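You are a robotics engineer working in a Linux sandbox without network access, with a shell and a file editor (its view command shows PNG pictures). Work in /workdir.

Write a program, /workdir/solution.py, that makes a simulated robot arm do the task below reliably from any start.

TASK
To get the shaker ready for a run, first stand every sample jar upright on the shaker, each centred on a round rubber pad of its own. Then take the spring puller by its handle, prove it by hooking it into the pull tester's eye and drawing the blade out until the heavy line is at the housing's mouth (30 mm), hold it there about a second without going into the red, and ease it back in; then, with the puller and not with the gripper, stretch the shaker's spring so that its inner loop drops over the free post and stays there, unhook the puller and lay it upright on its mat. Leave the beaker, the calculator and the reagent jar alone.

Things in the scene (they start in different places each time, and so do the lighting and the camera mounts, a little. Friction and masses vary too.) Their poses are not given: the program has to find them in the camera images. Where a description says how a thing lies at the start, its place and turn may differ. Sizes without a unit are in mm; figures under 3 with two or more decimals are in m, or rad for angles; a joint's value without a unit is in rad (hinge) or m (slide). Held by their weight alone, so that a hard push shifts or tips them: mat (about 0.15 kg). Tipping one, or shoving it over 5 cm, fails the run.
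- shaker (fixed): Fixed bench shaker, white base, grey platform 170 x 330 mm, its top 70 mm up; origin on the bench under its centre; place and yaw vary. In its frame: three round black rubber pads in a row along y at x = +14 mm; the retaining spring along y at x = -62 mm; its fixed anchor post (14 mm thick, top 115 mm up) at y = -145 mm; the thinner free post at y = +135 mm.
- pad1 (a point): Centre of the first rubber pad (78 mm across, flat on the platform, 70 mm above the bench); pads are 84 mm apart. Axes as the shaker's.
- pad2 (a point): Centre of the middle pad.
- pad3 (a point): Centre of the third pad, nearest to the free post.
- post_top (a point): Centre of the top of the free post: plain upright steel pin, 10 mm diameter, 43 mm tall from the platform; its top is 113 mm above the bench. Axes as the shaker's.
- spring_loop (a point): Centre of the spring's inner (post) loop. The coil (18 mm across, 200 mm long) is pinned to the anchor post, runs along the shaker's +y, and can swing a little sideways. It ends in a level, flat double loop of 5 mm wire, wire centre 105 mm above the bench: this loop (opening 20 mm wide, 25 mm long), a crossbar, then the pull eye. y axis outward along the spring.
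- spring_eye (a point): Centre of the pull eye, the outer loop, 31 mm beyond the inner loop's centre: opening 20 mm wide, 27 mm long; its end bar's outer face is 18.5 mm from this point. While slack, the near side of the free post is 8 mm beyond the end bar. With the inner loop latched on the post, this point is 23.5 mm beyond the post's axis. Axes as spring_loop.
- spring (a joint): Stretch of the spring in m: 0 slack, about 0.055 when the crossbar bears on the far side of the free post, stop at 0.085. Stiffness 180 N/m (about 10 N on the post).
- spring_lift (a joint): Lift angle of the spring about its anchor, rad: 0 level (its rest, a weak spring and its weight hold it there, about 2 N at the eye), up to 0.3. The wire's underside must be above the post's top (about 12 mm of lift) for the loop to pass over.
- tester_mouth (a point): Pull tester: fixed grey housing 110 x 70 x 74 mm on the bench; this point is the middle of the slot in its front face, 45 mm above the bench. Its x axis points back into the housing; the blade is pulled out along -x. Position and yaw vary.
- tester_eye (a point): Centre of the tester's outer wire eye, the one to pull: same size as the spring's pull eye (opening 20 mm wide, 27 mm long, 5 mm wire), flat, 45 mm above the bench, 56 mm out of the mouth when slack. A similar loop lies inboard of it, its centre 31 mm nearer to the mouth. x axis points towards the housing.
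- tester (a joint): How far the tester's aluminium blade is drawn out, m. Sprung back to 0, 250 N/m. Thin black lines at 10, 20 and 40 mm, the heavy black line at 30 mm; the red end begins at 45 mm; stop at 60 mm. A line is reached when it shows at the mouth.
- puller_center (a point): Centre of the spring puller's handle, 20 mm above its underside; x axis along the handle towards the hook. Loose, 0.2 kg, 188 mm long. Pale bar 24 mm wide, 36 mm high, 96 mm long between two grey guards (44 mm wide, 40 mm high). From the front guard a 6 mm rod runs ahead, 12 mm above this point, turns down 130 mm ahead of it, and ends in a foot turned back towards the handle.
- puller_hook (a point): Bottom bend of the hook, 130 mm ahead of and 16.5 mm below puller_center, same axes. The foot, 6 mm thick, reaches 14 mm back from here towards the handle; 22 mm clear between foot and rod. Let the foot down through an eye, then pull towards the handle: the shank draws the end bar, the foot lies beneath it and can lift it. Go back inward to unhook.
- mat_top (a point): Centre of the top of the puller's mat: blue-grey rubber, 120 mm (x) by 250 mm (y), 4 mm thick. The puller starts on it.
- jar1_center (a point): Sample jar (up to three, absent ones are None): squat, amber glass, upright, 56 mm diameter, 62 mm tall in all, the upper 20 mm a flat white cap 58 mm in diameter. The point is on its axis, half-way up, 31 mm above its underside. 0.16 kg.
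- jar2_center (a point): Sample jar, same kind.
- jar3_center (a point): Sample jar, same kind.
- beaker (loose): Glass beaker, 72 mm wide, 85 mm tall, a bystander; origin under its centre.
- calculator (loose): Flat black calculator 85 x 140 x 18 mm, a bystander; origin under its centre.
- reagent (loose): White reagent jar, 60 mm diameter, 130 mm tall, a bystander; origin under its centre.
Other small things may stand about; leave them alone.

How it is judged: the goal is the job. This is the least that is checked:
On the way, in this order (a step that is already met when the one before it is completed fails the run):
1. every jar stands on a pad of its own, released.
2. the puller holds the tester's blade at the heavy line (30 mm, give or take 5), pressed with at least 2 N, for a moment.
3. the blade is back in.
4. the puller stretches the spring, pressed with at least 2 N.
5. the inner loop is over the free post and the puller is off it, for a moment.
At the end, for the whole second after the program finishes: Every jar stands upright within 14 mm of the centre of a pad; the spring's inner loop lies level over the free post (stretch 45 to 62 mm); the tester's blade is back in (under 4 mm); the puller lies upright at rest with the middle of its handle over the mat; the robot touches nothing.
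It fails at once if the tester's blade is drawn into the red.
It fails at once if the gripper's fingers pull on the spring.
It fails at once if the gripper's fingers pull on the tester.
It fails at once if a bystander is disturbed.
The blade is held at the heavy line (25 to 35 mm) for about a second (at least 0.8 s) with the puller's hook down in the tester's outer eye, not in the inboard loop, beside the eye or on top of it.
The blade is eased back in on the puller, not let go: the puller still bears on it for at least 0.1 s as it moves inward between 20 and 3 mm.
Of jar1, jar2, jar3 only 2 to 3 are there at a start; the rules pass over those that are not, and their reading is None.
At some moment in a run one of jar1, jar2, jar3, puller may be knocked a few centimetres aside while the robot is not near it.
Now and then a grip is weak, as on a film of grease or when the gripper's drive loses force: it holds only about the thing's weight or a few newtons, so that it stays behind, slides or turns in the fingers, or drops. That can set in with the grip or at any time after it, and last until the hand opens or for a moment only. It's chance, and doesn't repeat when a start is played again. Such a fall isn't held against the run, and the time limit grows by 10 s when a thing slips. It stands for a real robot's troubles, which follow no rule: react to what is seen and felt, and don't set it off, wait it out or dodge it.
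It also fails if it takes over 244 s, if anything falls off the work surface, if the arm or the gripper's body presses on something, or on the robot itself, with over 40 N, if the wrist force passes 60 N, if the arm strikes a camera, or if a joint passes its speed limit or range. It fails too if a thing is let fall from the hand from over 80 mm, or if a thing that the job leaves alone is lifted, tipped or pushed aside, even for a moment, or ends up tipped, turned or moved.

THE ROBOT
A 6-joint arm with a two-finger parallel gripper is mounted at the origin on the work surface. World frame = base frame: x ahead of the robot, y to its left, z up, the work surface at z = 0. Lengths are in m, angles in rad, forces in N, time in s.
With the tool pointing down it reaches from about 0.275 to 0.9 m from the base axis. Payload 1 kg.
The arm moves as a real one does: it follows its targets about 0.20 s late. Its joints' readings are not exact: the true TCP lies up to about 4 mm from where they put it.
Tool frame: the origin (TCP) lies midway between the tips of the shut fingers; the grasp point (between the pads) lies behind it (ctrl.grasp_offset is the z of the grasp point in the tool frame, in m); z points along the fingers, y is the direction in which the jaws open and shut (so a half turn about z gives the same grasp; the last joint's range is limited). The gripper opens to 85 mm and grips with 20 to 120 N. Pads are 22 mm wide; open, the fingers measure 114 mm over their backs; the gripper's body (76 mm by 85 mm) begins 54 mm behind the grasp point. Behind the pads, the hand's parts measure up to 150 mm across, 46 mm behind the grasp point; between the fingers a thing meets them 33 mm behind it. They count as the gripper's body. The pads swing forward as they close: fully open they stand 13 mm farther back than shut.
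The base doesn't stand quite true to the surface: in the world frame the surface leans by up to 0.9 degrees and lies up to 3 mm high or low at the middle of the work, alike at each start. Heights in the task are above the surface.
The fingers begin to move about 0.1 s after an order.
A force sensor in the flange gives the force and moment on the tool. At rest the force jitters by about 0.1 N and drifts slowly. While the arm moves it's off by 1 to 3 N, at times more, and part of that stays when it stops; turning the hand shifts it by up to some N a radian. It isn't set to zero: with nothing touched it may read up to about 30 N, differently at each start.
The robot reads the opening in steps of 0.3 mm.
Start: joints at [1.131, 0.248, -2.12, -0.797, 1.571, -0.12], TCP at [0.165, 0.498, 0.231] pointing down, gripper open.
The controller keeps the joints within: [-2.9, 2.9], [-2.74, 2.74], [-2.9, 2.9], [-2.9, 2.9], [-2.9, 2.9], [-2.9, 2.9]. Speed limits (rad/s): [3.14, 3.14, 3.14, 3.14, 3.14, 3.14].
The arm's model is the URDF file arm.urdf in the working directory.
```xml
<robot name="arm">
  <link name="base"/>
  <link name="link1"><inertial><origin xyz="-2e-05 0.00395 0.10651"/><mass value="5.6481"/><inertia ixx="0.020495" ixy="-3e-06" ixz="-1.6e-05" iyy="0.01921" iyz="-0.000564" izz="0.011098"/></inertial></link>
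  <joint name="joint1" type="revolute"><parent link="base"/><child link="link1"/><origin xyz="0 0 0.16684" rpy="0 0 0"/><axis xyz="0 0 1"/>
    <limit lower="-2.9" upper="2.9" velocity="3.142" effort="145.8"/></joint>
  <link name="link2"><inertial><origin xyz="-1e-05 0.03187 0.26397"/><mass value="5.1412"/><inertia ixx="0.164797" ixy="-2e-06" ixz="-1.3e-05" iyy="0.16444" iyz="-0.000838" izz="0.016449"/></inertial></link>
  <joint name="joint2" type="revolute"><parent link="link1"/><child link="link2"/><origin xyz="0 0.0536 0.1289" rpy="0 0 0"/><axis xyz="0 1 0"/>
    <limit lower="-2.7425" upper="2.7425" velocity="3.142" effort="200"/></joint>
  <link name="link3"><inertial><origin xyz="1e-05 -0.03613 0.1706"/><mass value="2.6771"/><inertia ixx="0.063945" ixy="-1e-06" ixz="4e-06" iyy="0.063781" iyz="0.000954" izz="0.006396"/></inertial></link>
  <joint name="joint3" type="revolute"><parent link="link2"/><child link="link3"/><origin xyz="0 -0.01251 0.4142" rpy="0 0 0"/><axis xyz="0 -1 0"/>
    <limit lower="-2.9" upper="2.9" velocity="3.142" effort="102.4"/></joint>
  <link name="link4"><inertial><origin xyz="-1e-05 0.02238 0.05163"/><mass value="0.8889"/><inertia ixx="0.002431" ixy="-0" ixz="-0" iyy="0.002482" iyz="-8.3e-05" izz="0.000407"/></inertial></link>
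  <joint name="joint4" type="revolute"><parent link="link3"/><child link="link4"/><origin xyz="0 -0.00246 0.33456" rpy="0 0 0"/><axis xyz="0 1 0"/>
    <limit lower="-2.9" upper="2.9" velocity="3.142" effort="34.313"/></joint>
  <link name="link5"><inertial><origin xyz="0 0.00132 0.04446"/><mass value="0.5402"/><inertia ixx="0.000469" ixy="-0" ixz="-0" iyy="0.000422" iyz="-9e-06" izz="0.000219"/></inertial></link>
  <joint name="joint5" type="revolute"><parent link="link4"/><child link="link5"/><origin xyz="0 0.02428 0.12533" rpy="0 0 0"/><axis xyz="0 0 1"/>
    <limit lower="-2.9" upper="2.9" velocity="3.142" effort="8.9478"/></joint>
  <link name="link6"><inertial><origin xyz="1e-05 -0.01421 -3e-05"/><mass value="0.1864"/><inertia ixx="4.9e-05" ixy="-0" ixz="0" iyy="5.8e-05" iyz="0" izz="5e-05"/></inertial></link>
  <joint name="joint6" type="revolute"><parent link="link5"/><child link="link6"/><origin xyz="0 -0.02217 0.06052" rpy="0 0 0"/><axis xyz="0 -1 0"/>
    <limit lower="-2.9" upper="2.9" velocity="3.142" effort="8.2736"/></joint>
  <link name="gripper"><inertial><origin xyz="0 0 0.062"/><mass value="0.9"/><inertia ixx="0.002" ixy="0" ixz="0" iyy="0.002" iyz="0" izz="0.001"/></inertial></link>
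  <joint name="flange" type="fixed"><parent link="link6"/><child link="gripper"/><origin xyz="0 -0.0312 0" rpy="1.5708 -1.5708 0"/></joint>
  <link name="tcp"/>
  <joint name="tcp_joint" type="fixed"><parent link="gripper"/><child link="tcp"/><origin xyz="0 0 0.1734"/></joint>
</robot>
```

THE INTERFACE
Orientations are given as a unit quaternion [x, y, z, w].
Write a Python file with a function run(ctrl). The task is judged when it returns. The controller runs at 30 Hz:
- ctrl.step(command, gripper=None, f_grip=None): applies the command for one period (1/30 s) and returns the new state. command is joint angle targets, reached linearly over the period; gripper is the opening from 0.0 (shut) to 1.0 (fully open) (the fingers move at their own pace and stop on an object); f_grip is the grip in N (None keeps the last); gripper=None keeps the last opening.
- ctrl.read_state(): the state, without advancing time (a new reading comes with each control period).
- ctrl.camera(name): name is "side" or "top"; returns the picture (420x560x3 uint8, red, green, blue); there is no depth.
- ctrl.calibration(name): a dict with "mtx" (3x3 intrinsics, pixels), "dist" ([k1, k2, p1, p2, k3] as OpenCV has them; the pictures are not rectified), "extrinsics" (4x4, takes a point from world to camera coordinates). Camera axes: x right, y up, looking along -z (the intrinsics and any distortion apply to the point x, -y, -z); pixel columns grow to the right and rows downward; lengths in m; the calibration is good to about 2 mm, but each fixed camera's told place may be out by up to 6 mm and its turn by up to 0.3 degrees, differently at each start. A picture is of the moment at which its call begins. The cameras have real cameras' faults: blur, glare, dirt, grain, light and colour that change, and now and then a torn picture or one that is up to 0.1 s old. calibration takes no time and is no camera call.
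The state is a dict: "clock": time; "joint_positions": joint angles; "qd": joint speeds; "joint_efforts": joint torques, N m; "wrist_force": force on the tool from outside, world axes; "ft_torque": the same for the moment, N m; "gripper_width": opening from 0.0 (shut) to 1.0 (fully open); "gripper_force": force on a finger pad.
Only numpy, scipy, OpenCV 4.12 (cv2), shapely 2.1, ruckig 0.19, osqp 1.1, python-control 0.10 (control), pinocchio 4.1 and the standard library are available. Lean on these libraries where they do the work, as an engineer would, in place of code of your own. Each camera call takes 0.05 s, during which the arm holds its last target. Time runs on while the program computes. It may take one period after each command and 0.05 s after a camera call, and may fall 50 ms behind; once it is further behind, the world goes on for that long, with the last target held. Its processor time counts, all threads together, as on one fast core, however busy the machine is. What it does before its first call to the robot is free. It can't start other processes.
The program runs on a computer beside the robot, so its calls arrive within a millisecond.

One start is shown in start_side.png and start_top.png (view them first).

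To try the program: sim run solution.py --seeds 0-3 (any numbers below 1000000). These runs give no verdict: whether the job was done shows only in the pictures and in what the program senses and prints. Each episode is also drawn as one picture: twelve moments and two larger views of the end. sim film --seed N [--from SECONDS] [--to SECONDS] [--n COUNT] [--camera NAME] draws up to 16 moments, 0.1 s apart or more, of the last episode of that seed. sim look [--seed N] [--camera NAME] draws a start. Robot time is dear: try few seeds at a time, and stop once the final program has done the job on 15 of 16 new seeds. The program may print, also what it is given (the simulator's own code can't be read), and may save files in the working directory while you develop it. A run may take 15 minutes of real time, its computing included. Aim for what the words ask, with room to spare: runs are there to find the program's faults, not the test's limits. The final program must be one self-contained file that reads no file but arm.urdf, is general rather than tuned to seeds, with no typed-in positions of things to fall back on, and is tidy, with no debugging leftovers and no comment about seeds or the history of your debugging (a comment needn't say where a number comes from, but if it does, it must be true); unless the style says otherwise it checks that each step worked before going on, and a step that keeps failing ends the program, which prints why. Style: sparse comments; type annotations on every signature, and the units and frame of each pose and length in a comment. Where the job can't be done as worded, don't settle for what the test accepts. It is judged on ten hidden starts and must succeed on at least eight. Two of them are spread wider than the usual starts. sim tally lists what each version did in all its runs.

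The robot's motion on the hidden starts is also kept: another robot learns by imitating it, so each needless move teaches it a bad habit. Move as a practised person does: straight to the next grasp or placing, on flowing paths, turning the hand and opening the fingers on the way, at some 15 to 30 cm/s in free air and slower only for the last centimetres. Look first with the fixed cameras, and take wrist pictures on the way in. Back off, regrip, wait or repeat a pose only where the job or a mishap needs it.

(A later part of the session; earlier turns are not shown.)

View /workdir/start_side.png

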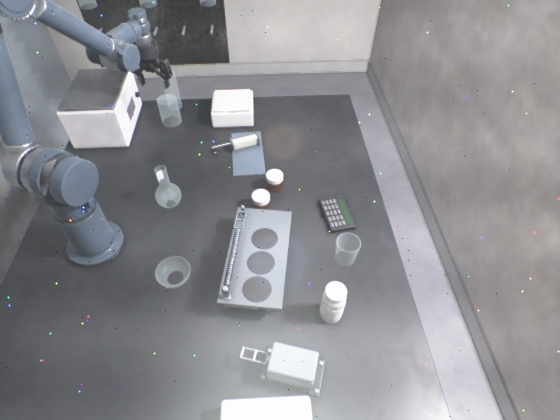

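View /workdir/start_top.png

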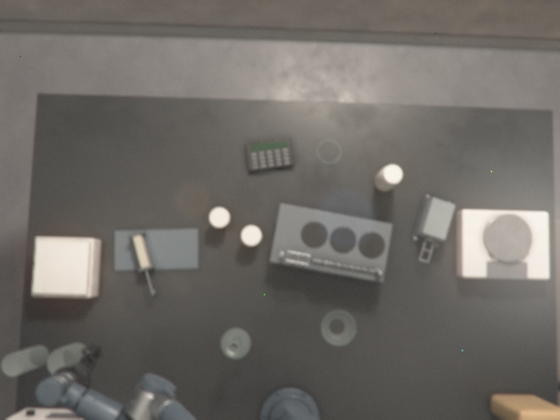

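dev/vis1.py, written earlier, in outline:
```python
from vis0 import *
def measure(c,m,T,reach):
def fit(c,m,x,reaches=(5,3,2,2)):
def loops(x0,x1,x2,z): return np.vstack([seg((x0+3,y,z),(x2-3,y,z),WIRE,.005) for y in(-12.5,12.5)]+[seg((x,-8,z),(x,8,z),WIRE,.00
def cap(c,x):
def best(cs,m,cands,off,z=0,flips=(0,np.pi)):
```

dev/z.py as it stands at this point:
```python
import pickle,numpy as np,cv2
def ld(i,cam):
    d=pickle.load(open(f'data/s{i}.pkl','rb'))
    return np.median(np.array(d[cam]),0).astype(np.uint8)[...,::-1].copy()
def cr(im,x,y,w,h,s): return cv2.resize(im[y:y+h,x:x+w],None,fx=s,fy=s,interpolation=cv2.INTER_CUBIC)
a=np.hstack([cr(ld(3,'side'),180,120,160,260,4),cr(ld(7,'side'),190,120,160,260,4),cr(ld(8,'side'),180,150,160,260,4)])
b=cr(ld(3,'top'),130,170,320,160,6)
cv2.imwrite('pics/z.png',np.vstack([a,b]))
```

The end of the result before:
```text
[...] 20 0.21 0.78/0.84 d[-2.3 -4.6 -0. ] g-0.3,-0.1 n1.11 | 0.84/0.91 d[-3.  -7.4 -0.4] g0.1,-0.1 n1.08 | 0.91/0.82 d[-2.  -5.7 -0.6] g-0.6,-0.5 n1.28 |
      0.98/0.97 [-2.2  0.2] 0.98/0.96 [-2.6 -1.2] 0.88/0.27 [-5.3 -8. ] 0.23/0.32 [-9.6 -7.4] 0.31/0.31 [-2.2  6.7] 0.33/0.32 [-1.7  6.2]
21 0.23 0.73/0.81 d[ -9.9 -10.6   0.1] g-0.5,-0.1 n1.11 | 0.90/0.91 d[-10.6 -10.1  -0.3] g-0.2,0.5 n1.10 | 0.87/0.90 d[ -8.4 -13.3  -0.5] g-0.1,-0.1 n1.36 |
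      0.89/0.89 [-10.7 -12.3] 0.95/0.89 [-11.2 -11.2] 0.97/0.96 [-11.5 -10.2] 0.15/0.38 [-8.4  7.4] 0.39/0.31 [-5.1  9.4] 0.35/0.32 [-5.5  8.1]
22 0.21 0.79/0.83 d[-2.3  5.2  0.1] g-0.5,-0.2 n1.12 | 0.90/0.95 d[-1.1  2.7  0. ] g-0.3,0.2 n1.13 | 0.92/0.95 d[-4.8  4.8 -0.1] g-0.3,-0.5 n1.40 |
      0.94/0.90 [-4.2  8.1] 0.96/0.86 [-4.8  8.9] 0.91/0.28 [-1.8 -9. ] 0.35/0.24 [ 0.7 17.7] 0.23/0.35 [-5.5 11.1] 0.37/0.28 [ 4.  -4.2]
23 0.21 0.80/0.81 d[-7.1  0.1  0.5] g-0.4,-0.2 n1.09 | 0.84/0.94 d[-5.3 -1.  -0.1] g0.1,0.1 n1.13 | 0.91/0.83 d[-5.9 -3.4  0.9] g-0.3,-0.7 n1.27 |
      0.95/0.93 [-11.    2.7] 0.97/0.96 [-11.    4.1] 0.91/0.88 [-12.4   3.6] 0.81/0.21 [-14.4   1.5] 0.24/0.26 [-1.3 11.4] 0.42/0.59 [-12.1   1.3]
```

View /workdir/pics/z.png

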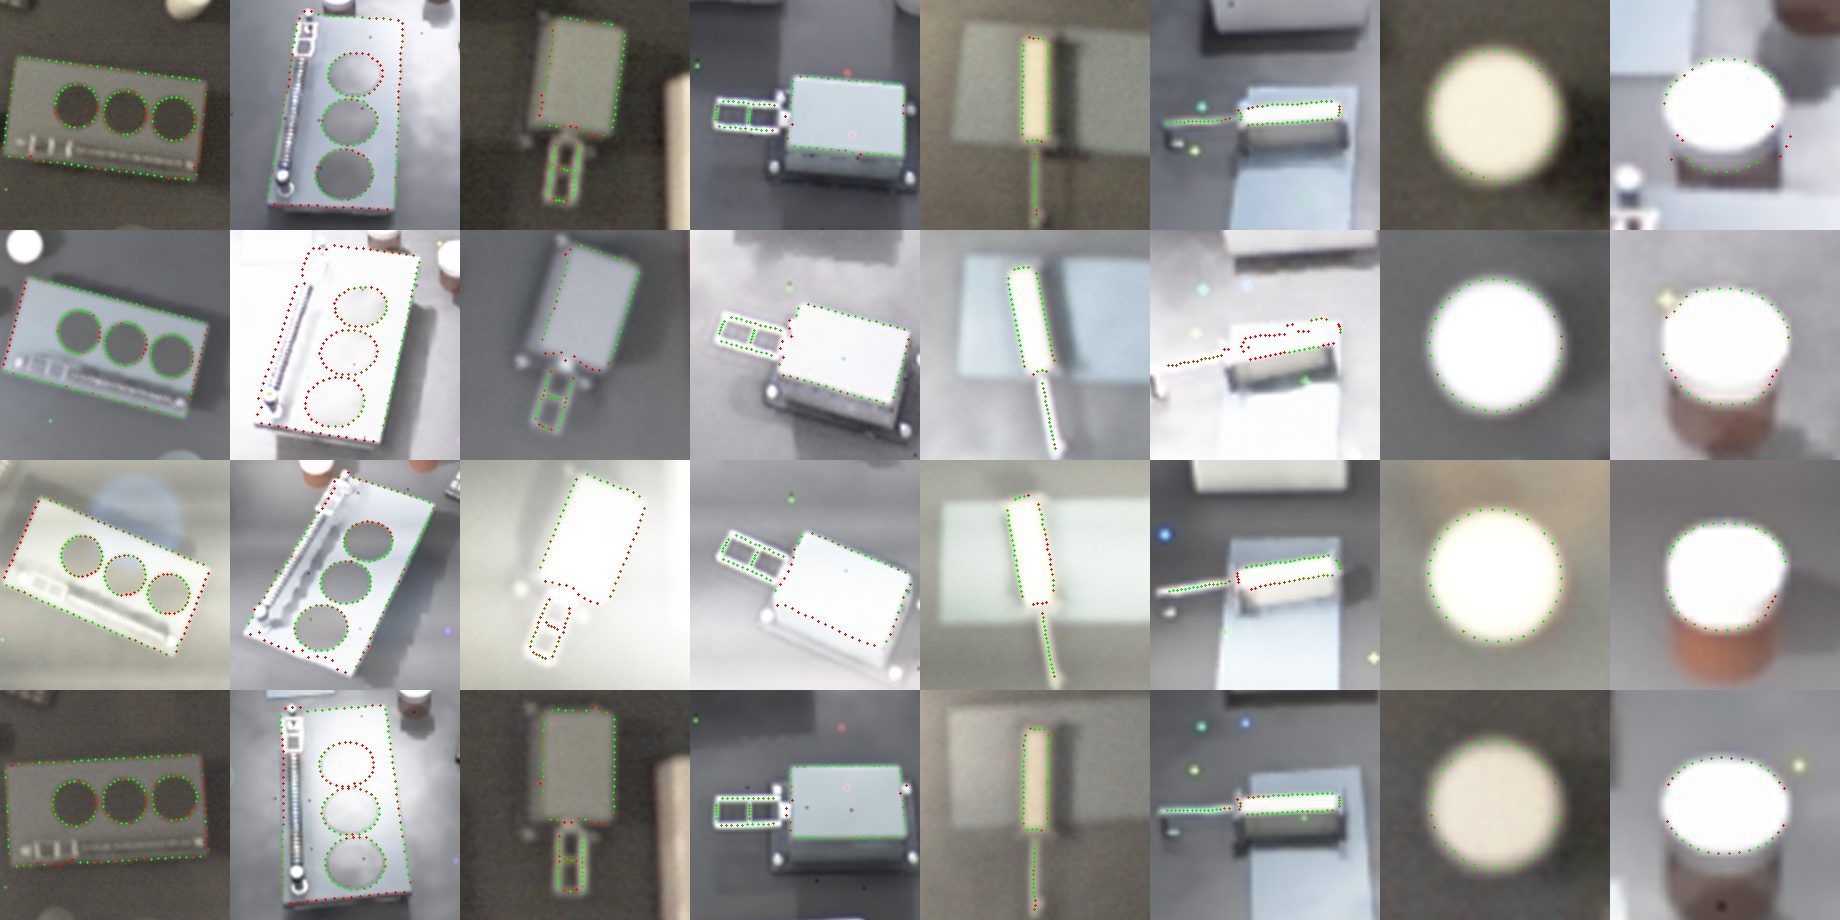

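```bash
cd /workdir; cat > dev/vis2.py <<'E'
from vis1 import *
from scipy.optimize import least_squares
np.set_printoptions(precision=1,suppress=True,linewidth=200)
def M(v):
    T=np.eye(4);T[:3,:3]=Rot.from_rotvec(v[3:]).as_matrix();T[:3,3]=v[:3];return T
D=[];B=[]
for i in range(24):
    cs=load(i);sh,te,pu,js=scene(cs)
    for k,c in enumerate(cs):
        x=sh[0][1][k][0];a=fit(c,SHAKER[:84],x,(2,2,2))[0];b=fit(c,SHAKER[84:],x,(2,2,2))[0]
        x=te[0][1][k][0];a2=fit(c,TESTER[TESTER[:,6]==1],x,(2,2,2))[0];b2=fit(c,TESTER[TESTER[:,6]==0],x,(2,2,2))[0]
        D.append(np.r_[(np.linalg.inv(pose(*b))@pose(*a))[:2,3],(np.linalg.inv(pose(*b2))@pose(*a2)@[-.056,0,0,1])[:2]]*1e3)
    obs=[]
    for o,key in((sh[0],[[0,-.12,.07,1],[0,.12,.07,1]]),(te[0],[[-.05,0,.045,1],[.08,0,.074,1]]),(pu[0],[[0,0,.038,1]])):
        if min(r[1] for r in o[1])<.6: continue
        for p in key:
            w=[(pose(*r[0])@p)[:3] for r in o[1]];obs.append((w[0],[c.proj(x) for c,x in zip(cs,w)]))
    P0=np.array([o[0] for o in obs]);U=np.array([o[1] for o in obs])
    def res(v):
        P=P0.copy();P[:,:2]+=v[15:].reshape(-1,2);P[:,2]+=v[12]+v[13]*(P[:,0]-.55)+v[14]*P[:,1];r=[]
        for k,c in enumerate(cs):
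            q=(P-c.c)@Rot.from_rotvec(v[6*k+3:6*k+6]).as_matrix().T+c.c+v[6*k:6*k+3];r.append((c.proj(q)-U[:,k]).ravel()/.3)
        return np.r_[r[0],r[1],v[:15]/np.array(([.003]*3+[.0025]*3)*2+[.02,.05,.05])]
    s=least_squares(res,np.zeros(15+2*len(obs)));B.append(s.x[12:15]*1e3);print(i,s.x[12:15]*1e3,s.fun[:4*len(obs)].std()*.3*10)
D=np.array(D);print(np.median(D[0::2],0),np.median(D[1::2],0),D[0::2].std(0),D[1::2].std(0));print(np.mean(B,0),np.std(B,0))
E
python3 dev/vis2.py
cat > dev/k.py <<'E'
import pinocchio as pin,numpy as np
m=pin.buildModelFromUrdf('arm.urdf');d=m.createData();f=m.getFrameId('tcp')
for q in([1.131, 0.248, -2.12, -0.797, 1.571, -0.12],[0, 0.248, -2.12, -0.797, 1.571, 0],[0, 0.248, -2.12, -0.797, 1.571, 0.3]):
    pin.framesForwardKinematics(m,d,np.array(q));print(d.oMf[f].homogeneous.round(3)); print([d.oMi[i].translation.round(3) for i in range(1,7)])
E
python3 dev/k.py
```

```text
0 [-0.8  5.1  3.8] 0.5836362168802176
1 [ 1.  -0.2  5.8] 1.1016979275077878
2 [  2.3 -18.8 -11.1] 1.6684303088567318
3 [ 3.2 -5.6 -2.6] 0.6787986557160408
4 [-16.2   3.5   9.7] 0.22392018685586182
5 [-2.2 -3.8  6.6] 0.0670100751014492
6 [ 6.8 -8.2 -2.8] 1.1664705592485627
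7 [ 6.3 -5.9 -1.4] 1.1586012305585356
8 [-3.1 12.8  1.7] 0.7208825313180262
9 [ 2.3 -9.   1.9] 0.635489356311779
10 [ 9.  -4.7  9.6] 1.0303880825792648
11 [ -0.4 -15.9   9.3] 0.3117204457723533
12 [ 1.3 -0.5  1.7] 0.8241532829180142
13 [ -1.8 -10.    0.6] 0.1591035850960462
14 [-5.3  9.2 -0.1] 1.3774207783583932
15 [-0.8  6.1  3. ] 1.440642997810456
16 [ 2.7 -3.5 -1.3] 0.5717894401552784
17 [-5.1  1.5  3.7] 1.2775699592924115
18 [ 5.3 -7.3  5.3] 2.2736973687200437
19 [ 0.7  1.3 -6. ] 0.5684770377043158
20 [-3.7 -0.2  7.6] 1.0595288953281163
21 [-8.7 -7.2 -1.9] 0.921281706020675
22 [ 7.7 -7.4 -0.6] 0.9718575580057026
23 [ 2.2  6.8 -0.2] 1.4152223418871381
[  0.    2.6 -55.3  -0.4] [ -0.1   3.2 -55.5   1.3] [0.6 0.5 0.8 5. ] [0.8 1.5 0.4 0.6]
[ 0.1 -2.6  1.8] [5.5 7.5 5. ]
[[ 0.314  0.949 -0.     0.165]
 [ 0.949 -0.314 -0.     0.498]
 [-0.    -0.    -1.     0.231]
 [ 0.     0.     0.     1.   ]]
[array([0.   , 0.   , 0.167]), array([-0.048,  0.023,  0.296]), array([0.006, 0.109, 0.697]), array([0.108, 0.32 , 0.458]), array([0.139, 0.444, 0.458]), array([0.165, 0.498, 0.436])]
[[ 1.    -0.    -0.     0.521]
 [-0.    -1.     0.     0.063]
 [-0.    -0.    -1.     0.231]
 [ 0.     0.     0.     1.   ]]
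[array([0.   , 0.   , 0.167]), array([0.   , 0.054, 0.296]), array([0.102, 0.041, 0.697]), array([0.335, 0.039, 0.458]), array([0.461, 0.063, 0.458]), array([0.521, 0.063, 0.436])]
[[ 0.955 -0.296 -0.     0.521]
 [-0.296 -0.955  0.     0.063]
 [-0.    -0.    -1.     0.231]
 [ 0.     0.     0.     1.   ]]
[array([0.   , 0.   , 0.167]), array([0.   , 0.054, 0.296]), array([0.102, 0.041, 0.697]), array([0.335, 0.039, 0.458]), array([0.461, 0.063, 0.458]), array([0.521, 0.063, 0.436])]
```

```bash
cd /workdir; cat > dev/p1.py <<'E'
"""Stand the sample jars on the shaker, prove the spring puller on the tester, latch the shaker's spring.

Lengths are in m, angles in rad, forces in N. A pose is (x, y, z, yaw) in the world frame.
"""
from __future__ import annotations

from collections import deque
from dataclasses import dataclass
from pathlib import Path
from typing import Any, Callable, Sequence

import cv2
import numpy as np
import pinocchio as pin
import ruckig
import shapely
from scipy.optimize import least_squares
from scipy.spatial.transform import Rotation

cv2.setNumThreads(1)
Array = np.ndarray
DT = 1 / 30

# Shaker frame (origin on the bench under its centre), m.
PLATFORM_Z = 0.070
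PADS = np.array([[0.014, y, PLATFORM_Z] for y in (-0.115, -0.031, 0.053)])
SPRING_EYE = np.array([-0.062, 0.1035, 0.105])
# Tester frame (origin on the bench under the mouth), m.
TESTER_EYE = np.array([-0.056, 0.0, 0.045])
# Puller frame (origin at the handle's centre), m.
HOOK = np.array([0.130, 0.0, -0.0165])
PULLER_REST_Z = 0.024
JAR_HEIGHT = 0.062


class Failure(Exception):
    """A step that cannot be completed."""


def frame(pose: Sequence[float]) -> Array:
    """4x4 transform of a pose."""
    c, s = np.cos(pose[3]), np.sin(pose[3])
    return np.array([[c, -s, 0, pose[0]], [s, c, 0, pose[1]], [0, 0, 1, pose[2]], [0, 0, 0, 1]])


def apply(transform: Array, points: Array) -> Array:
    return np.asarray(points) @ transform[:3, :3].T + transform[:3, 3]


def heading(yaw: float) -> Array:
    return np.array([np.cos(yaw), np.sin(yaw), 0.0])


def wrap(angle: float) -> float:
    return (angle + np.pi) % (2 * np.pi) - np.pi


# An outline has one row per sample: point (m, object frame), tangent, and kind.
# An EDGE is brighter on the left of its tangent, seen from above; a WIRE is a thin bright line.
EDGE, WIRE = 0, 1


def segment(a: Sequence[float], b: Sequence[float], kind: int, step: float) -> Array:
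    span = np.subtract(b, a)
    n = max(2, round(np.linalg.norm(span) / step))
    points = a + np.outer((np.arange(n) + 0.5) / n, span)
    return np.c_[points, np.tile(span / np.linalg.norm(span), (n, 1)), np.full(n, kind)]


def disc(centre: Sequence[float], radius: float, n: int, bright: bool) -> Array:
    a = np.arange(n) * 2 * np.pi / n
    tangents = np.c_[-np.sin(a), np.cos(a), 0 * a] * (1 if bright else -1)
    return np.c_[centre + radius * np.c_[np.cos(a), np.sin(a), 0 * a], tangents, np.full(n, EDGE)]


def rectangle(centre: Sequence[float], half_x: float, half_y: float, step: float) -> Array:
    corners = centre + np.array([[-1, -1, 0], [1, -1, 0], [1, 1, 0], [-1, 1, 0]]) * (half_x, half_y, 0)
    sides = []
    for a, b in zip(corners, np.roll(corners, -1, 0)):
        inset = 0.003 * (b - a) / np.linalg.norm(b - a)
        sides.append(segment(a + inset, b - inset, EDGE, step))
    return np.vstack(sides)


def double_loop(eye: Array, outward: Array) -> Array:
    """Wire centre lines of a pull eye and the loop inboard of it."""
    side = np.cross([0, 0, 1], outward)
    rails = [segment(eye + 0.013 * outward + s * side, eye - 0.043 * outward + s * side, WIRE, 0.004)
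             for s in (-0.0125, 0.0125)]
    bars = [segment(eye + d * outward - 0.008 * side, eye + d * outward + 0.008 * side, WIRE, 0.002)
            for d in (0.016, -0.016)]
    return np.vstack(rails + bars)


@dataclass
class Shape:
    outline: Array
    sketch: Array  # level part of the outline for the coarse search, symmetric about its own centre
    keys: Array  # m, object frame: points that the outline fixes well
    round: bool = False


PAD_RINGS = np.vstack([disc(p, 0.039, 28, False) for p in PADS])
TESTER_LOOPS = double_loop(TESTER_EYE, np.array([-1.0, 0, 0]))
SPRING_LOOPS = double_loop(SPRING_EYE, np.array([0, 1.0, 0]))
ROD = segment((0.060, 0, 0.012), (0.126, 0, 0.012), WIRE, 0.004)
CAP = disc((0, 0, JAR_HEIGHT), 0.029, 32, True)
SHAKER = Shape(np.vstack([PAD_RINGS, rectangle((0, 0, PLATFORM_Z), 0.085, 0.165, 0.012)]), PAD_RINGS[::2],
               np.array([[0, -0.12, PLATFORM_Z], [0, 0.12, PLATFORM_Z]]))
TESTER = Shape(np.vstack([rectangle((0.055, 0, 0.074), 0.055, 0.035, 0.009), TESTER_LOOPS]),
               rectangle((0.055, 0, 0.074), 0.055, 0.035, 0.012), np.array([TESTER_EYE]))
PULLER = Shape(np.vstack([rectangle((0, 0, 0.018), 0.048, 0.012, 0.005), ROD]),
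               rectangle((0, 0, 0.018), 0.048, 0.012, 0.008), np.array([[0.02, 0, 0.018]]))
JAR = Shape(CAP, CAP, np.array([[0, 0, JAR_HEIGHT]]), round=True)


class Camera:
    """A fixed camera with its latest rectified picture."""

    def __init__(self, ctrl: Any, name: str) -> None:
        self.ctrl, self.name = ctrl, name
        cal = ctrl.calibration(name)
        self.mtx = np.array(cal["mtx"])
        self.told = np.diag([1.0, -1, -1, 1]) @ cal["extrinsics"]
        self.place = np.linalg.inv(self.told)[:3, 3]
        self.maps = cv2.initUndistortRectifyMap(self.mtx, np.array(cal["dist"]), None, self.mtx, (560, 420),
                                                cv2.CV_32FC1)
        self.grey = np.zeros((420, 560), np.float32)
        self.correct(np.zeros(6))

    def correct(self, error: Array) -> None:
        """Take a mounting error into account: shift (m) and turn (rad) about the lens, world axes."""
        move = np.eye(4)
        move[:3, :3] = Rotation.from_rotvec(error[3:]).as_matrix()
        move[:3, 3] = self.place + error[:3] - move[:3, :3] @ self.place
        self.matrix = self.mtx @ (self.told @ move)[:3]

    def snap(self, count: int = 1) -> None:
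        shots = [cv2.transform(self.ctrl.camera(self.name).astype(np.float32), np.full((1, 3), 1 / 3))
                 for _ in range(count)]
        self.grey = cv2.remap(np.median(shots, 0) if count > 1 else shots[0], *self.maps, cv2.INTER_CUBIC)

    def project(self, points: Array) -> Array:
        h = apply(self.matrix, points)
        return h[..., :2] / h[..., 2:]

    def slopes(self, z: float, corner: Array, cell: float, size: tuple[int, int]) -> Array:
        """Directions of rising brightness on a world grid at height z."""
        grid = self.matrix @ np.array([[cell, 0, corner[0]], [0, cell, corner[1]], [0, 0, z], [0, 0, 1]])
        picture = cv2.GaussianBlur(np.log(self.grey.clip(0) + 20), (0, 0), 0.7)
        plan = cv2.warpPerspective(picture, grid, size, flags=cv2.INTER_LINEAR | cv2.WARP_INVERSE_MAP,
                                   borderMode=cv2.BORDER_REPLICATE)
        plan = cv2.GaussianBlur(plan, (0, 0), 0.9)
        g = np.dstack([cv2.Sobel(plan, cv2.CV_32F, 1, 0), cv2.Sobel(plan, cv2.CV_32F, 0, 1)]) / 8
        return g / (np.linalg.norm(g, axis=2, keepdims=True) + 0.015)

    def match(self, outline: Array, place: Array, reach: float) -> tuple[Array, Array, Array, Array]:
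        """Pixels and normals of a placed outline, the offsets (px) to the features seen, and their weights."""
        pixels = self.project(apply(place, outline[:, :3]))
        along = self.project(apply(place, outline[:, :3] + 1e-3 * outline[:, 3:6])) - pixels
        along /= np.linalg.norm(along, axis=1, keepdims=True)
        normals = np.c_[along[:, 1], -along[:, 0]]
        steps = np.arange(-reach - 2, reach + 2.01, 0.5)
        lines = pixels[:, None] + steps[:, None] * normals[:, None]
        strips = [(lines + k * along[:, None]).astype(np.float32) for k in (-1, 0, 1)]
        profile = np.mean([cv2.remap(self.grey, s, None, cv2.INTER_CUBIC) for s in strips], 0)
        profile /= np.abs(profile.mean(1, keepdims=True)) + 20
        left, right = profile[:, :-8], profile[:, 8:]
        ridge = profile[:, 4:-4] - (left + right) / 2 - np.abs(left - right) / 4
        response = np.where(outline[:, 6:] == WIRE, ridge, profile[:, 6:-2] - profile[:, 2:-6])
        steps, middle = steps[5:-5], response[:, 1:-1]
        peaks = np.where((middle >= response[:, 2:]) & (middle > response[:, :-2]), middle, 0).clip(0)
        rows, k = np.arange(len(outline)), (np.sqrt(peaks) * np.exp(-0.5 * (steps / reach) ** 2)).argmax(1)
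        a, b, c = (response[rows, k + i] for i in range(3))
        strength = peaks[rows, k]
        offsets = steps[k] + 0.25 * (a - c) / np.minimum(a - 2 * b + c, -1e-6) * (strength > 0)
        return pixels, normals, offsets, strength ** 2 / (strength ** 2 + 0.05 ** 2)


def fit(views: Sequence[tuple[Camera, Array]], place: Callable[[Array], Array], sigma: Sequence[float],
        reaches: Sequence[float] = (4, 3, 2, 2), start: Array | None = None) -> tuple[Array, Array]:
    """Robustly fit the parameters (prior 0 +- sigma) of a placement; also gives the share seen in each view."""
    n = len(sigma)
    # One more parameter per view: the pixels by which blur widens bright faces.
    x = np.r_[np.zeros(n) if start is None else start, np.zeros(len(views))]
    prior = np.diag(np.r_[sigma, [0.5] * len(views)] ** -2.0)
    for reach in reaches:
        here, nudged = place(x[:n]), [place(x[:n] + 1e-4 * e) for e in np.eye(n)]
        rows = []
        for i, (camera, outline) in enumerate(views):
            pixels, normals, offsets, weights = camera.match(outline, here, reach)
            slopes = [((camera.project(apply(t, outline[:, :3])) - pixels) * normals).sum(1) / 1e-4 for t in nudged]
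            widening = np.outer(outline[:, 6] == EDGE, np.eye(len(views))[i])
            rows.append(np.c_[np.transpose(slopes), widening, offsets - widening @ x[n:], weights, np.full(len(outline), i)])
        table = np.vstack(rows)
        jac, offsets, weights, view = table[:, :-3], table[:, -3], table[:, -2], table[:, -1]
        dx = np.zeros(len(x))
        for scale in reach / np.array([2, 3, 4, 4]):
            w = weights / (1 + ((offsets - jac @ dx) / scale) ** 2) ** 2 / 0.5 ** 2
            dx = np.linalg.solve(jac.T @ (jac * w[:, None]) + prior, jac.T @ (w * offsets) - prior @ x)
        x += dx
    support = weights * np.exp(-0.5 * ((offsets - jac @ dx) / 0.6) ** 2)
    return x[:n], np.array([support[view == i].mean() for i in range(len(views))])


@dataclass
class Sighting:
    pose: Array
    support: Array  # share of the outline seen, per camera


class Eyes:
    """Both cameras, and the finding of things in their pictures."""

    def __init__(self, ctrl: Any) -> None:
        self.cameras = [Camera(ctrl, "top"), Camera(ctrl, "side")]
        self.pairs: list[tuple[Array, Array]] = []

    def snap(self, count: int = 1) -> None:
        for camera in self.cameras:
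            camera.snap(count)

    def candidates(self, shape: Shape, z: float, count: int, centre: Sequence[float] = (0.575, 0.0),
                   half: Sequence[float] = (0.40, 0.68)) -> list[Array]:
        """Rough poses at height z, best first, within a world rectangle."""
        cell = 0.005
        middle = shape.sketch[:, :3].mean(0)
        points, normals = shape.sketch[:, :3] - middle, np.cross([0, 0, 1], shape.sketch[:, 3:6])
        rim = int(np.linalg.norm(points, axis=1).max() / cell) + 2
        corner = np.subtract(centre, half)
        nx, ny = (2 * np.array(half) / cell).astype(int)
        field = sum(c.slopes(z + middle[2], corner - rim * cell, cell, (nx + 2 * rim, ny + 2 * rim))
                    for c in self.cameras)
        yaws = [0.0] if shape.round else np.radians(np.arange(0, 180, 7.5))
        scores = []
        for yaw in yaws:
            turn = frame((0, 0, 0, yaw))
            cells = np.rint(apply(turn, points)[:, :2] / cell).astype(int) + rim
            scores.append(sum(field[v:v + ny, u:u + nx] @ k
                              for (u, v), k in zip(cells, apply(turn, normals)[:, :2].astype(np.float32))))
        best, turns = np.max(scores, 0), np.argmax(scores, 0)
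        poses = []
        for _ in range(count):
            v, u = np.unravel_index(best.argmax(), best.shape)
            cv2.circle(best, (int(u), int(v)), 7, -1e3, -1)
            for yaw in [0.0] if shape.round else yaws[turns[v, u]] - np.array([0, np.pi]):
                xy = corner + cell * np.array([u, v]) - apply(frame((0, 0, 0, yaw)), middle)[:2]
                poses.append(np.array([*xy, z, yaw]))
        return poses

    def refine(self, shape: Shape, pose: Array, cameras: Sequence[Camera] | None = None,
               reaches: Sequence[float] = (4, 3, 2, 2)) -> Sighting:
        """Fit the place and yaw of a thing that stands level at the given height."""
        views = []
        for camera in cameras or self.cameras:
            outline = shape.outline
            if shape.round:
                # On the near side, the cap's outline is its lower rim.
                outline = outline.copy()
                outline[outline[:, :2] @ (camera.place - pose[:3])[:2] > 0, 2] -= 0.020
            views.append((camera, outline))
        free = np.eye(4)[[0, 1] if shape.round else [0, 1, 3]]
        x, support = fit(views, lambda v: frame(pose + v @ free), [0.02, 0.02, 0.3][:len(free)], reaches)
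        return Sighting(pose + x @ free, support)

    def find(self, shape: Shape, z: float, count: int, **area: Sequence[float]) -> list[Sighting]:
        found = [self.refine(shape, pose) for pose in self.candidates(shape, z, count, **area)]
        return sorted(found, key=lambda s: -s.support.sum())

    def landmark(self, shape: Shape, z: float) -> Sighting:
        """Find a thing in each camera on its own, and align the cameras on it."""
        options = []
        for pose in self.candidates(shape, z, 6):
            first = [self.refine(shape, pose, [c], (5, 3, 2)) for c in self.cameras]
            lead = max(first, key=lambda s: s.support[0])
            options.append([s if s is lead or s.support[0] > 0.7 else self.refine(shape, lead.pose, [c], (7, 4, 2, 2))
                            for s, c in zip(first, self.cameras)])
        seen = max(options, key=lambda o: o[0].support[0] + o[1].support[0])
        support = np.array([s.support[0] for s in seen])
        if support.min() > 0.55 and np.linalg.norm(seen[0].pose[:2] - seen[1].pose[:2]) < 0.03:
            for key in shape.keys:
                points = [apply(frame(s.pose), key) for s in seen]
                self.pairs.append((points[0], np.array([c.project(p) for c, p in zip(self.cameras, points)])))
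            self.align()
        return self.refine(shape, seen[support.argmax()].pose)

    def align(self) -> None:
        """Find the least mounting errors under which both cameras agree on the landmarks."""
        points, pixels = map(np.array, zip(*self.pairs))
        sigma = np.r_[([0.003] * 3 + [0.0025] * 3) * 2, 0.002, 0.005, 0.005]

        def residuals(v: Array) -> Array:
            rise = v[12] + (points[:, :2] - points[0, :2]) @ v[13:15]
            moved = points + np.c_[v[15:].reshape(-1, 2), rise]
            misses = []
            for i, camera in enumerate(self.cameras):
                camera.correct(v[6 * i:6 * i + 6])
                misses.append((camera.project(moved) - pixels[:, i]).ravel() / 0.3)
            return np.r_[misses[0], misses[1], v[:15] / sigma]

        v = least_squares(residuals, np.zeros(15 + 2 * len(points)), method="lm", x_scale=0.003, ftol=1e-3).x
        residuals(v)
        self.v = v


def stroke(delta: Array, speed: float) -> Array:
    """Per-period increments of a smooth, straight change of pose; speed in m/s."""
    size = max(np.linalg.norm(delta[:3]), abs(delta[3]) * speed / 1.7)
    if size < 1e-5:
        return np.array([delta], float)
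    order, path = ruckig.InputParameter(1), ruckig.Trajectory(1)
    order.current_position, order.target_position = [0.0], [size]
    order.max_velocity, order.max_acceleration, order.max_jerk = [speed], [0.9], [5.0]
    ruckig.Ruckig(1).calculate(order, path)
    n = int(np.ceil(path.duration / DT))
    return np.outer(np.diff([path.at_time(t)[0][0] / size for t in np.linspace(0, path.duration, n + 1)]), delta)


def overlay(plan: Array, steps: Array, start: int) -> Array:
    total = np.zeros((max(len(plan), start + len(steps)), 4))
    total[:len(plan)] = plan
    total[start:start + len(steps)] += steps
    return total


class Arm:
    """Moves the TCP, pointing down, along a plan of overlapping strokes."""

    def __init__(self, ctrl: Any, model: pin.Model) -> None:
        self.ctrl, self.model, self.data = ctrl, model, model.createData()
        self.tcp = model.getFrameId("tcp")
        self.state = ctrl.read_state()
        self.q = np.array(self.state["joint_positions"])
        self.target = self.pose()
        self.plan = np.zeros((0, 4))
        self.forces = deque([np.array(self.state["wrist_force"])], maxlen=30)
        self.opening, self.grip = 1.0, 40.0

    def pose(self) -> Array:
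        """The TCP's pose by the joint readings; the yaw is not wrapped."""
        q = np.array(self.state["joint_positions"])
        pin.framesForwardKinematics(self.model, self.data, q)
        tool = self.data.oMf[self.tcp]
        yaw = np.arctan2(tool.rotation[1, 0], tool.rotation[0, 0])
        return np.r_[tool.translation, q[0] - q[5] + wrap(yaw - q[0] + q[5])]

    def solve(self, pose: Array) -> Array:
        goal = pin.SE3(frame(pose) @ np.diag([1.0, -1, -1, 1]))
        q = self.q.copy()
        for _ in range(3):
            jac = pin.computeFrameJacobian(self.model, self.data, q, self.tcp)
            error = pin.log6(pin.updateFramePlacement(self.model, self.data, self.tcp).actInv(goal)).vector
            q += np.linalg.solve(jac.T @ jac + 1e-6 * np.eye(6), jac.T @ error)
        return q.clip(self.model.lowerPositionLimit + 0.02, self.model.upperPositionLimit - 0.02)

    def tick(self) -> None:
        if len(self.plan):
            self.target, self.plan = self.target + self.plan[0], self.plan[1:]
        self.q += (self.solve(self.target) - self.q).clip(-2.6 * DT, 2.6 * DT)
        self.state = self.ctrl.step(self.q.copy(), self.opening, self.grip)
        self.forces.append(np.array(self.state["wrist_force"]))

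    def end(self) -> Array:
        return self.target + self.plan.sum(0)

    def go(self, pose: Array, speed: float, overlap: float = 0.0) -> None:
        self.plan = overlay(self.plan, stroke(pose - self.end(), speed), max(0, len(self.plan) - round(overlap / DT)))

    def run(self, extra: float = 0.0) -> None:
        for _ in range(len(self.plan) + round(extra / DT)):
            self.tick()


def run(ctrl: Any) -> None:
    model = pin.buildModelFromUrdf("arm.urdf")
    arm, eyes = Arm(ctrl, model), Eyes(ctrl)
    mark = getattr(ctrl, "mark", print)
    eyes.snap(3)
    sh = eyes.landmark(SHAKER, 0.0)
    te = eyes.landmark(TESTER, 0.0)
    pu = eyes.landmark(PULLER, PULLER_REST_Z)
    sh, te = eyes.refine(SHAKER, sh.pose), eyes.refine(TESTER, te.pose)
    jars = [s for s in eyes.find(JAR, 0.0, 8) if s.support.min() > 0.65]
    print(sh, te, pu, jars, ctrl.read_state()["clock"])
    up = lambda p, z: np.array([p[0], p[1], z, p[3]])
    def hop(p, z):
        arm.go(up(arm.end(), z), 0.25); arm.go(up(p, z), 0.28, 0.35); arm.go(p, 0.2, 0.35)
    def look(n):
        mark(n); eyes.snap()
    for jar, pad in zip(jars, PADS):
        g = np.array([*jar.pose[:2], 0.025, sh.pose[3] + np.pi / 2])
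        arm.opening = 1.0
        hop(up(g, 0.10), 0.17); arm.run(0.0); look("jarhover")
        arm.go(g, 0.15); arm.run(0.2)
        arm.opening = 0.0; mark("close"); arm.run(0.8)
        p = np.array([*apply(frame(sh.pose), pad)[:2], 0.105, g[3]])
        hop(p, 0.165); arm.run(0.3); look("padhover")
        f0 = np.mean(list(arm.forces)[-3:], 0)
        arm.go(up(p, 0.085), 0.012)
        while len(arm.plan) and arm.forces[-1][2] - f0[2] < 2.5: arm.tick()
        arm.plan = arm.plan[:0]; print("touch", arm.pose(), arm.target); arm.target[2] = arm.pose()[2]; mark("touch")
        arm.opening = 0.85; arm.run(0.5)
        arm.go(up(arm.end(), 0.17), 0.25); arm.run()
    yaw = wrap(pu.pose[3] - np.pi)
    g = np.array([*pu.pose[:2], 0.014, yaw])
    arm.opening = 0.6
    hop(up(g, 0.08), 0.17); arm.run(); look("pullhover"); arm.go(g, 0.12); arm.run(0.2)
    arm.opening, arm.grip = 0.0, 80; mark("close"); arm.run(0.8)
    def tool(hook, yaw):
        return np.r_[hook - 0.13 * heading(yaw) + [0, 0, 0.0065], yaw - np.pi]
    def hookin(eye, yaw, name):
        c = eye + 0.0065 * heading(yaw)
        hop(tool(c + [0, 0, 0.025], yaw), 0.21); arm.run(0.5); look(name + "hover")
        f0 = np.mean(list(arm.forces)[-3:], 0)
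        arm.go(tool(c - [0, 0, 0.010], yaw), 0.02)
        while len(arm.plan) and arm.forces[-1][2] - f0[2] < 3: arm.tick()
        if len(arm.plan):
            print("blocked", name); arm.plan = arm.plan[:0]; arm.target = arm.pose(); arm.run(0.3); look(name + "blocked"); return False
        arm.run(0.4); look(name + "in"); return True
    d = lambda v: arm.end() + np.r_[v, 0]
    h = heading(te.pose[3])
    if hookin(apply(frame(te.pose), TESTER_EYE), te.pose[3], "tester"):
        arm.go(d(-0.045 * h), 0.04); arm.run(0.5); look("held"); arm.run(0.8)
        arm.go(d(0.045 * h), 0.04); arm.run(0.4); look("back")
    yaw = sh.pose[3] + 1.5 * np.pi; h = heading(yaw)
    if hookin(apply(frame(sh.pose), SPRING_EYE), yaw, "spring"):
        arm.go(d(-0.016 * h), 0.03); arm.run(0.4); look("snug")
        arm.go(d([0, 0, 0.030]), 0.04); arm.run(0.4); look("lifted")
        arm.go(d(-0.062 * h), 0.05); arm.run(0.4); look("stretched")
        arm.go(d([0, 0, -0.030]), 0.03); arm.run(0.4); look("lowered")
        arm.go(d(0.023 * h), 0.03); arm.run(0.4); look("eased")
    arm.go(d([0, 0, 0.04]), 0.03); arm.run(0.3); look("out")
    hop(np.array([*g[:2], 0.017, arm.end()[3]]), 0.2); arm.run(0.4)
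    arm.opening = 0.6; arm.run(0.6); arm.go(d([0, 0, 0.1]), 0.2); arm.run(0.3); look("end")
E
cat > dev/wrap.py <<'E'
import sys, time, pickle, importlib, traceback, numpy as np
sys.path[:0]=['/workdir','/workdir/dev']
sys.dont_write_bytecode=True
np.set_printoptions(precision=4,suppress=True,linewidth=200)
class Log:
    def __init__(s,c): s.c=c; s.steps=[]; s.pics=[]; s.marks=[]; s.grasp_offset=c.grasp_offset; s.t=0
    def read_state(s): return s.c.read_state()
    def calibration(s,n): return s.c.calibration(n)
    def camera(s,n):
        im=s.c.camera(n); s.pics.append((n,len(s.steps),im)); return im
    def step(s,q,gripper=None,f_grip=None):
        st=s.c.step(q,gripper,f_grip); s.t=st['clock']; s.steps.append((np.array(q),gripper,f_grip,st)); return st
    def mark(s,n): s.marks.append((n,len(s.steps),len(s.pics)))
def go(ctrl,mod):
    L=Log(ctrl)
    try: mod.run(L)
    except Exception: print(traceback.format_exc())
    finally:
        f='/workdir/data/r%d.pkl'%(time.time()*1000%1e8); print('log',f)
        pickle.dump(dict(cal={n:CAL[n] for n in CAL},steps=L.steps,pics=L.pics,marks=L.marks),open(f,'wb'))
CAL={}
def start(ctrl,mod):
    CAL.update({n:ctrl.calibration(n) for n in('top','side')}); go(ctrl,mod)
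E
cat > dev/r1.py <<'E'
import sys; sys.path.insert(0,'/workdir/dev')
import wrap, p1
def run(ctrl): wrap.start(ctrl,p1)
E
time sim run dev/r1.py --seeds 0-3
```

```text
seed 0: stopped at 1.25 s: the force at the wrist passed 60 N (1.25 s, 0.27 s of it while the program computed)
  peaks (forces smoothed over 0.04 s; joint_speed as a share of its limit): {'wrist_N': 132.69, 'joint_speed': 0.82}
  printed:
    Sighting(pose=array([ 0.6592, -0.1085,  0.    , -0.5478]), support=array([0.9031, 0.842 ])) Sighting(pose=array([ 0.5935, -0.389 ,  0.    , -0.3652]), support=array([0.8597, 0.9579])) Sighting(pose=array([0.4432, 0.345 , 0.024 , 2.822 ]), support=array([0.8973, 0.8738])) [Sighting(pose=array([0.6475, 0.1988, 0.    , 0.    ]), support=array([0.9492, 0.6984]))] 0.5667
    log /workdir/data/r22227123.pkl
seed 1: stopped at 1.26 s: the force at the wrist passed 60 N (1.26 s, 0.28 s of it while the program computed)
  peaks (forces smoothed over 0.04 s; joint_speed as a share of its limit): {'wrist_N': 130.42, 'joint_speed': 0.82}
  printed:
    Sighting(pose=array([ 0.5227, -0.0429,  0.    , -0.1391]), support=array([0.8734, 0.9086])) Sighting(pose=array([ 0.4813, -0.3927,  0.    , -0.2778]), support=array([0.7185, 0.8958])) Sighting(pose=array([ 0.4084,  0.3553,  0.024 , -3.1868]), support=array([0.8704, 0.8485])) [Sighting(pose=array([0.5904, 0.1994, 0.    , 0.    ]), support=array([0.9494, 0.6615])), Sighting(pose=array([0.5314, 0.3557, 0.    , 0.    ]), support=array([0.9131, 0.6974])), Sighting(pose=array([0.6191, 0.2895, 0.    , 0.    ]), support=array([0.8832, 0.6698]))] 0.575
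    log /workdir/data/r22226745.pkl
seed 2: stopped at 1.25 s: the force at the wrist passed 60 N (1.25 s, 0.28 s of it while the program computed)
  peaks (forces smoothed over 0.04 s; joint_speed as a share of its limit): {'wrist_N': 136.1, 'joint_speed': 0.82}
  printed:
    Sighting(pose=array([ 0.5066, -0.0806,  0.    , -0.1131]), support=array([0.8509, 0.7669])) Sighting(pose=array([ 0.5677, -0.3723,  0.    , -0.1523]), support=array([0.8649, 0.9406])) Sighting(pose=array([ 0.4306,  0.3953,  0.024 , -3.111 ]), support=array([0.9361, 0.9069])) [] 0.575
    log /workdir/data/r22226726.pkl
seed 3: stopped at 1.24 s: the force at the wrist passed 60 N (1.24 s, 0.26 s of it while the program computed)
  peaks (forces smoothed over 0.04 s; joint_speed as a share of its limit): {'wrist_N': 129.98, 'joint_speed': 0.82}
  printed:
    Sighting(pose=array([ 0.5176, -0.0714,  0.    ,  0.0365]), support=array([0.8242, 0.8726])) Sighting(pose=array([ 0.5777, -0.3685,  0.    , -0.0852]), support=array([0.845 , 0.9245])) Sighting(pose=array([ 0.5162,  0.4412,  0.024 , -2.8238]), support=array([0.8649, 0.6557])) [Sighting(pose=array([0.6828, 0.1997, 0.    , 0.    ]), support=array([0.9618, 0.8091])), Sighting(pose=array([0.5953, 0.1626, 0.    , 0.    ]), support=array([0.9801, 0.7724])), Sighting(pose=array([0.4791, 0.2222, 0.    , 0.    ]), support=array([0.921 , 0.7904]))] 0.5583
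    log /workdir/data/r22227191.pkl
seed 0 drawn, picture: /workdir/pics/film_28_0.png
seed 1 drawn, picture: /workdir/pics/film_28_1.png
seed 2 drawn, picture: /workdir/pics/film_28_2.png
seed 3 drawn, picture: /workdir/pics/film_28_3.png
4 run

real	0m8.167s
user	0m0.025s
sys	0m0.005s
```

```bash
cd /workdir; cat > dev/t.py <<'E'
import sys;sys.path.insert(0,'dev')
from p1 import *
import pickle
np.set_printoptions(precision=4,suppress=True,linewidth=200)
d=pickle.load(open('data/r22227123.pkl','rb'))
for s in d['steps'][:4]: print(s[0],s[3]['joint_positions'],s[3]['clock'])
class C:
    def read_state(s): return d['steps'][0][3]
a=Arm(C(),pin.buildModelFromUrdf('arm.urdf'));print(a.target,a.solve(a.target),a.q)
print(stroke(np.array([0,0,.05,0]),.2)[:,2])
E
python3 dev/t.py
```

```text
[ 1.1307  0.2465 -2.1372 -0.8256  1.5709 -0.1202] [ 1.1308  0.2476 -2.12   -0.7907  1.5707 -0.1201] 0.6
[ 1.1306  0.2473 -2.155  -0.863   1.5711 -0.1203] [ 1.1308  0.2476 -2.12   -0.7907  1.5707 -0.1201] 0.6333
[ 1.1305  0.2527 -2.1745 -0.9068  1.5713 -0.1204] [ 1.1308  0.2476 -2.1202 -0.7917  1.5707 -0.1201] 0.6667
[ 1.1305  0.267  -2.1973 -0.9627  1.5715 -0.1204] [ 1.1308  0.2478 -2.1224 -0.8007  1.5708 -0.1201] 0.7
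[0.1645 0.4971 0.2301 1.2509] [ 1.1307  0.2463 -2.1366 -0.8244  1.5709 -0.1202] [ 1.1308  0.2476 -2.12   -0.7907  1.5707 -0.1201]
[0.     0.0002 0.0005 0.0011 0.0018 0.0026 0.0034 0.004  0.0044 0.0047 0.0048 0.0047 0.0044 0.004  0.0034 0.0026 0.0018 0.0011 0.0005 0.0002 0.    ]
```

```bash
cd /workdir; python3 - <<'E'
s=open('dev/p1.py').read()
s=s.replace("""            error = pin.log6(pin.updateFramePlacement(self.model, self.data, self.tcp).actInv(goal)).vector
""","""            pin.framesForwardKinematics(self.model, self.data, q)
            error = pin.log6(self.data.oMf[self.tcp].actInv(goal)).vector
""")
s=s.replace("            q += np.linalg.solve(jac.T @ jac + 1e-6 * np.eye(6), jac.T @ error)","            q = q + np.linalg.solve(jac.T @ jac + 1e-6 * np.eye(6), jac.T @ error)")
open('dev/p1.py','w').write(s)
E
python3 dev/t.py
cat > dev/t2.py <<'E'
import sys;sys.path.insert(0,'dev')
from p1 import *
import pickle
np.set_printoptions(precision=2,suppress=True,linewidth=200)
class C:
    def __init__(s,i): s.d=pickle.load(open(f'data/s{i}.pkl','rb'));s.k=0
    def calibration(s,n): return s.d['cal'][n]
    def camera(s,n): s.k+=1; return s.d[n][s.k%6]
for i in range(24):
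    e=Eyes(C(i));e.snap(3)
    sh = e.landmark(SHAKER, 0.0);te = e.landmark(TESTER, 0.0);pu = e.landmark(PULLER, PULLER_REST_Z)
    js=e.find(JAR,0,7)
    print(i,sh.support,te.support,pu.support,len(e.pairs),*[j.support for j in js[:5]])
    print('    ',*[(e.refine(JAR,j.pose,[e.cameras[1]]).pose-e.refine(JAR,j.pose,[e.cameras[0]]).pose)[:2]*1e3 for j in js[:3]])
E
python3 dev/t2.py
```

```text
[ 1.1307  0.2465 -2.1372 -0.8256  1.5709 -0.1202] [ 1.1308  0.2476 -2.12   -0.7907  1.5707 -0.1201] 0.6
[ 1.1306  0.2473 -2.155  -0.863   1.5711 -0.1203] [ 1.1308  0.2476 -2.12   -0.7907  1.5707 -0.1201] 0.6333
[ 1.1305  0.2527 -2.1745 -0.9068  1.5713 -0.1204] [ 1.1308  0.2476 -2.1202 -0.7917  1.5707 -0.1201] 0.6667
[ 1.1305  0.267  -2.1973 -0.9627  1.5715 -0.1204] [ 1.1308  0.2478 -2.1224 -0.8007  1.5708 -0.1201] 0.7
[0.1645 0.4971 0.2301 1.2509] [ 1.1308  0.2472 -2.1255 -0.8019  1.5708 -0.1201] [ 1.1308  0.2476 -2.12   -0.7907  1.5707 -0.1201]
[0.     0.0002 0.0005 0.0011 0.0018 0.0026 0.0034 0.004  0.0044 0.0047 0.0048 0.0047 0.0044 0.004  0.0034 0.0026 0.0018 0.0011 0.0005 0.0002 0.    ]
0 [0.9  0.84] [0.86 0.96] [0.89 0.87] 4 [0.95 0.7 ] [0.93 0.63] [0.9 0.6] [0.57 0.11] [0.29 0.23]
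     [-1.64  2.31] [-1.93  3.67] [-2.65  3.89]
1 [0.85 0.91] [0.74 0.9 ] [0.91 0.93] 4 [0.93 0.75] [0.97 0.44] [0.89 0.28] [0.53 0.17] [0.27 0.37]
     [-1.91  3.24] [-1.28  5.66] [-2.75 -0.57]
2 [0.85 0.87] [0.85 0.92] [0.86 0.65] 4 [0.96 0.81] [0.98 0.78] [0.92 0.8 ] [0.87 0.26] [0.29 0.28]
     [0.79 0.98] [1.71 7.51] [ 1.97 -1.05]
3 [0.87 0.76] [0.85 0.94] [0.92 0.91] 4 [0.97 0.6 ] [0.98 0.5 ] [0.95 0.27] [0.46 0.21] [0.44 0.17]
     [0.22 2.3 ] [-0.47  3.58] [ 0.07 12.76]
4 [0.86 0.9 ] [0.76 0.89] [0.85 0.85] 4 [0.95 0.68] [0.91 0.71] [0.88 0.69] [0.57 0.19] [0.24 0.31]
     [-1.29  3.25] [-1.58  3.32] [-1.53  3.8 ]
5 [0.91 0.39] [0.8  0.86] [0.9  0.28] 1 [0.93 0.28] [0.96 0.24] [0.96 0.23] [0.35 0.42] [0.54 0.13]
     [-3.72 11.04] [-1.38  9.93] [-2.69  9.76]
6 [0.83 0.93] [0.8  0.93] [0.85 0.83] 4 [0.92 0.88] [0.9  0.88] [0.85 0.23] [0.29 0.36] [0.34 0.29]
     [1.51 0.3 ] [0.77 2.51] [-3.48 -1.55]
7 [0.91 0.9 ] [0.88 0.9 ] [0.9  0.89] 4 [0.8  0.82] [0.96 0.64] [0.95 0.52] [0.92 0.21] [0.27 0.21]
     [0.87 4.1 ] [1.04 3.59] [-0.01  4.31]
8 [0.91 0.94] [0.85 0.93] [0.92 0.77] 4 [0.94 0.86] [0.96 0.84] [0.97 0.73] [0.8  0.22] [0.12 0.48]
     [-0.93  1.82] [-0.61  1.27] [-1.22  2.7 ]
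9 [0.87 0.76] [0.81 0.91] [0.62 0.84] 4 [0.95 0.54] [0.94 0.54] [0.92 0.44] [0.53 0.16] [0.4 0.2]
     [-1.77  8.84] [-0.92  3.59] [-1.74  5.27]
10 [0.9  0.79] [0.85 0.88] [0.85 0.69] 4 [0.94 0.75] [0.95 0.52] [0.92 0.48] [0.56 0.16] [0.31 0.23]
     [1.4  2.21] [1.21 4.39] [1.44 5.25]
11 [0.82 0.8 ] [0.33 0.64] [0.7  0.37] 2 [0.96 0.55] [0.95 0.38] [0.97 0.35] [0.29 0.21] [0.27 0.23]
     [-1.45  3.45] [-1.26  6.6 ] [-1.07  5.87]
12 [0.88 0.9 ] [0.84 0.91] [0.88 0.81] 4 [0.98 0.63] [0.98 0.61] [0.97 0.55] [0.25 0.3 ] [0.28 0.25]
     [-1.87  4.25] [-1.65  4.25] [-1.49  5.08]
13 [0.81 0.58] [0.8  0.92] [0.91 0.92] 4 [0.96 0.49] [0.92 0.48] [0.96 0.44] [0.86 0.2 ] [0.55 0.17]
     [-1.38  3.79] [-1.72  4.83] [-1.38  4.01]
14 [0.83 0.89] [0.88 0.9 ] [0.92 0.73] 4 [0.98 0.96] [0.95 0.89] [0.96 0.85] [0.9  0.25] [0.43 0.53]
     [ 0.42 -0.18] [0.63 0.72] [0.29 1.27]
15 [0.91 0.83] [0.76 0.93] [0.93 0.75] 4 [0.97 0.88] [0.95 0.86] [0.91 0.23] [0.81 0.11] [0.25 0.26]
     [-0.57  0.2 ] [0.34 1.56] [ 0.52 -6.63]
16 [0.89 0.93] [0.81 0.91] [0.92 0.68] 4 [0.97 0.77] [0.98 0.65] [0.96 0.58] [0.86 0.25] [0.15 0.52]
     [-2.    2.29] [-1.66  3.88] [-1.45  3.9 ]
17 [0.89 0.73] [0.76 0.9 ] [0.92 0.84] 4 [0.95 0.53] [0.96 0.52] [0.9  0.43] [0.61 0.23] [0.29 0.24]
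     [-1.5   3.99] [-1.11  4.55] [-2.1   5.41]
18 [0.82 0.88] [0.74 0.91] [0.77 0.72] 4 [0.97 0.35] [0.98 0.21] [0.91 0.25] [0.32 0.4 ] [0.26 0.25]
     [-3.28  6.52] [-2.95  8.08] [-5.14  9.18]
19 [0.91 0.92] [0.8  0.91] [0.91 0.74] 4 [0.98 0.91] [0.96 0.86] [0.97 0.73] [0.34 0.22] [0.19 0.33]
     [-0.47  0.5 ] [-1.41  1.7 ] [-1.94  2.22]
20 [0.91 0.88] [0.77 0.83] [0.9  0.81] 4 [0.98 0.6 ] [0.98 0.5 ] [0.88 0.22] [0.25 0.38] [0.29 0.26]
     [-0.35  4.46] [0.03 5.93] [-2.42 -3.94]
21 [0.81 0.88] [0.9  0.91] [0.87 0.72] 4 [0.95 0.7 ] [0.94 0.68] [0.82 0.75] [0.26 0.32] [0.32 0.2 ]
     [-3.12  1.7 ] [-3.48  1.45] [-3.64  0.62]
22 [0.84 0.87] [0.89 0.94] [0.9  0.93] 4 [0.93 0.6 ] [0.96 0.55] [0.9  0.23] [0.28 0.24] [0.26 0.25]
     [-1.36  3.75] [-2.18  4.2 ] [-2.76 -3.38]
23 [0.87 0.87] [0.8  0.93] [0.87 0.79] 4 [0.93 0.69] [0.95 0.64] [0.89 0.61] [0.82 0.13] [0.32 0.47]
     [-0.18  3.42] [-0.43  4.  ] [-0.55  4.23]
```

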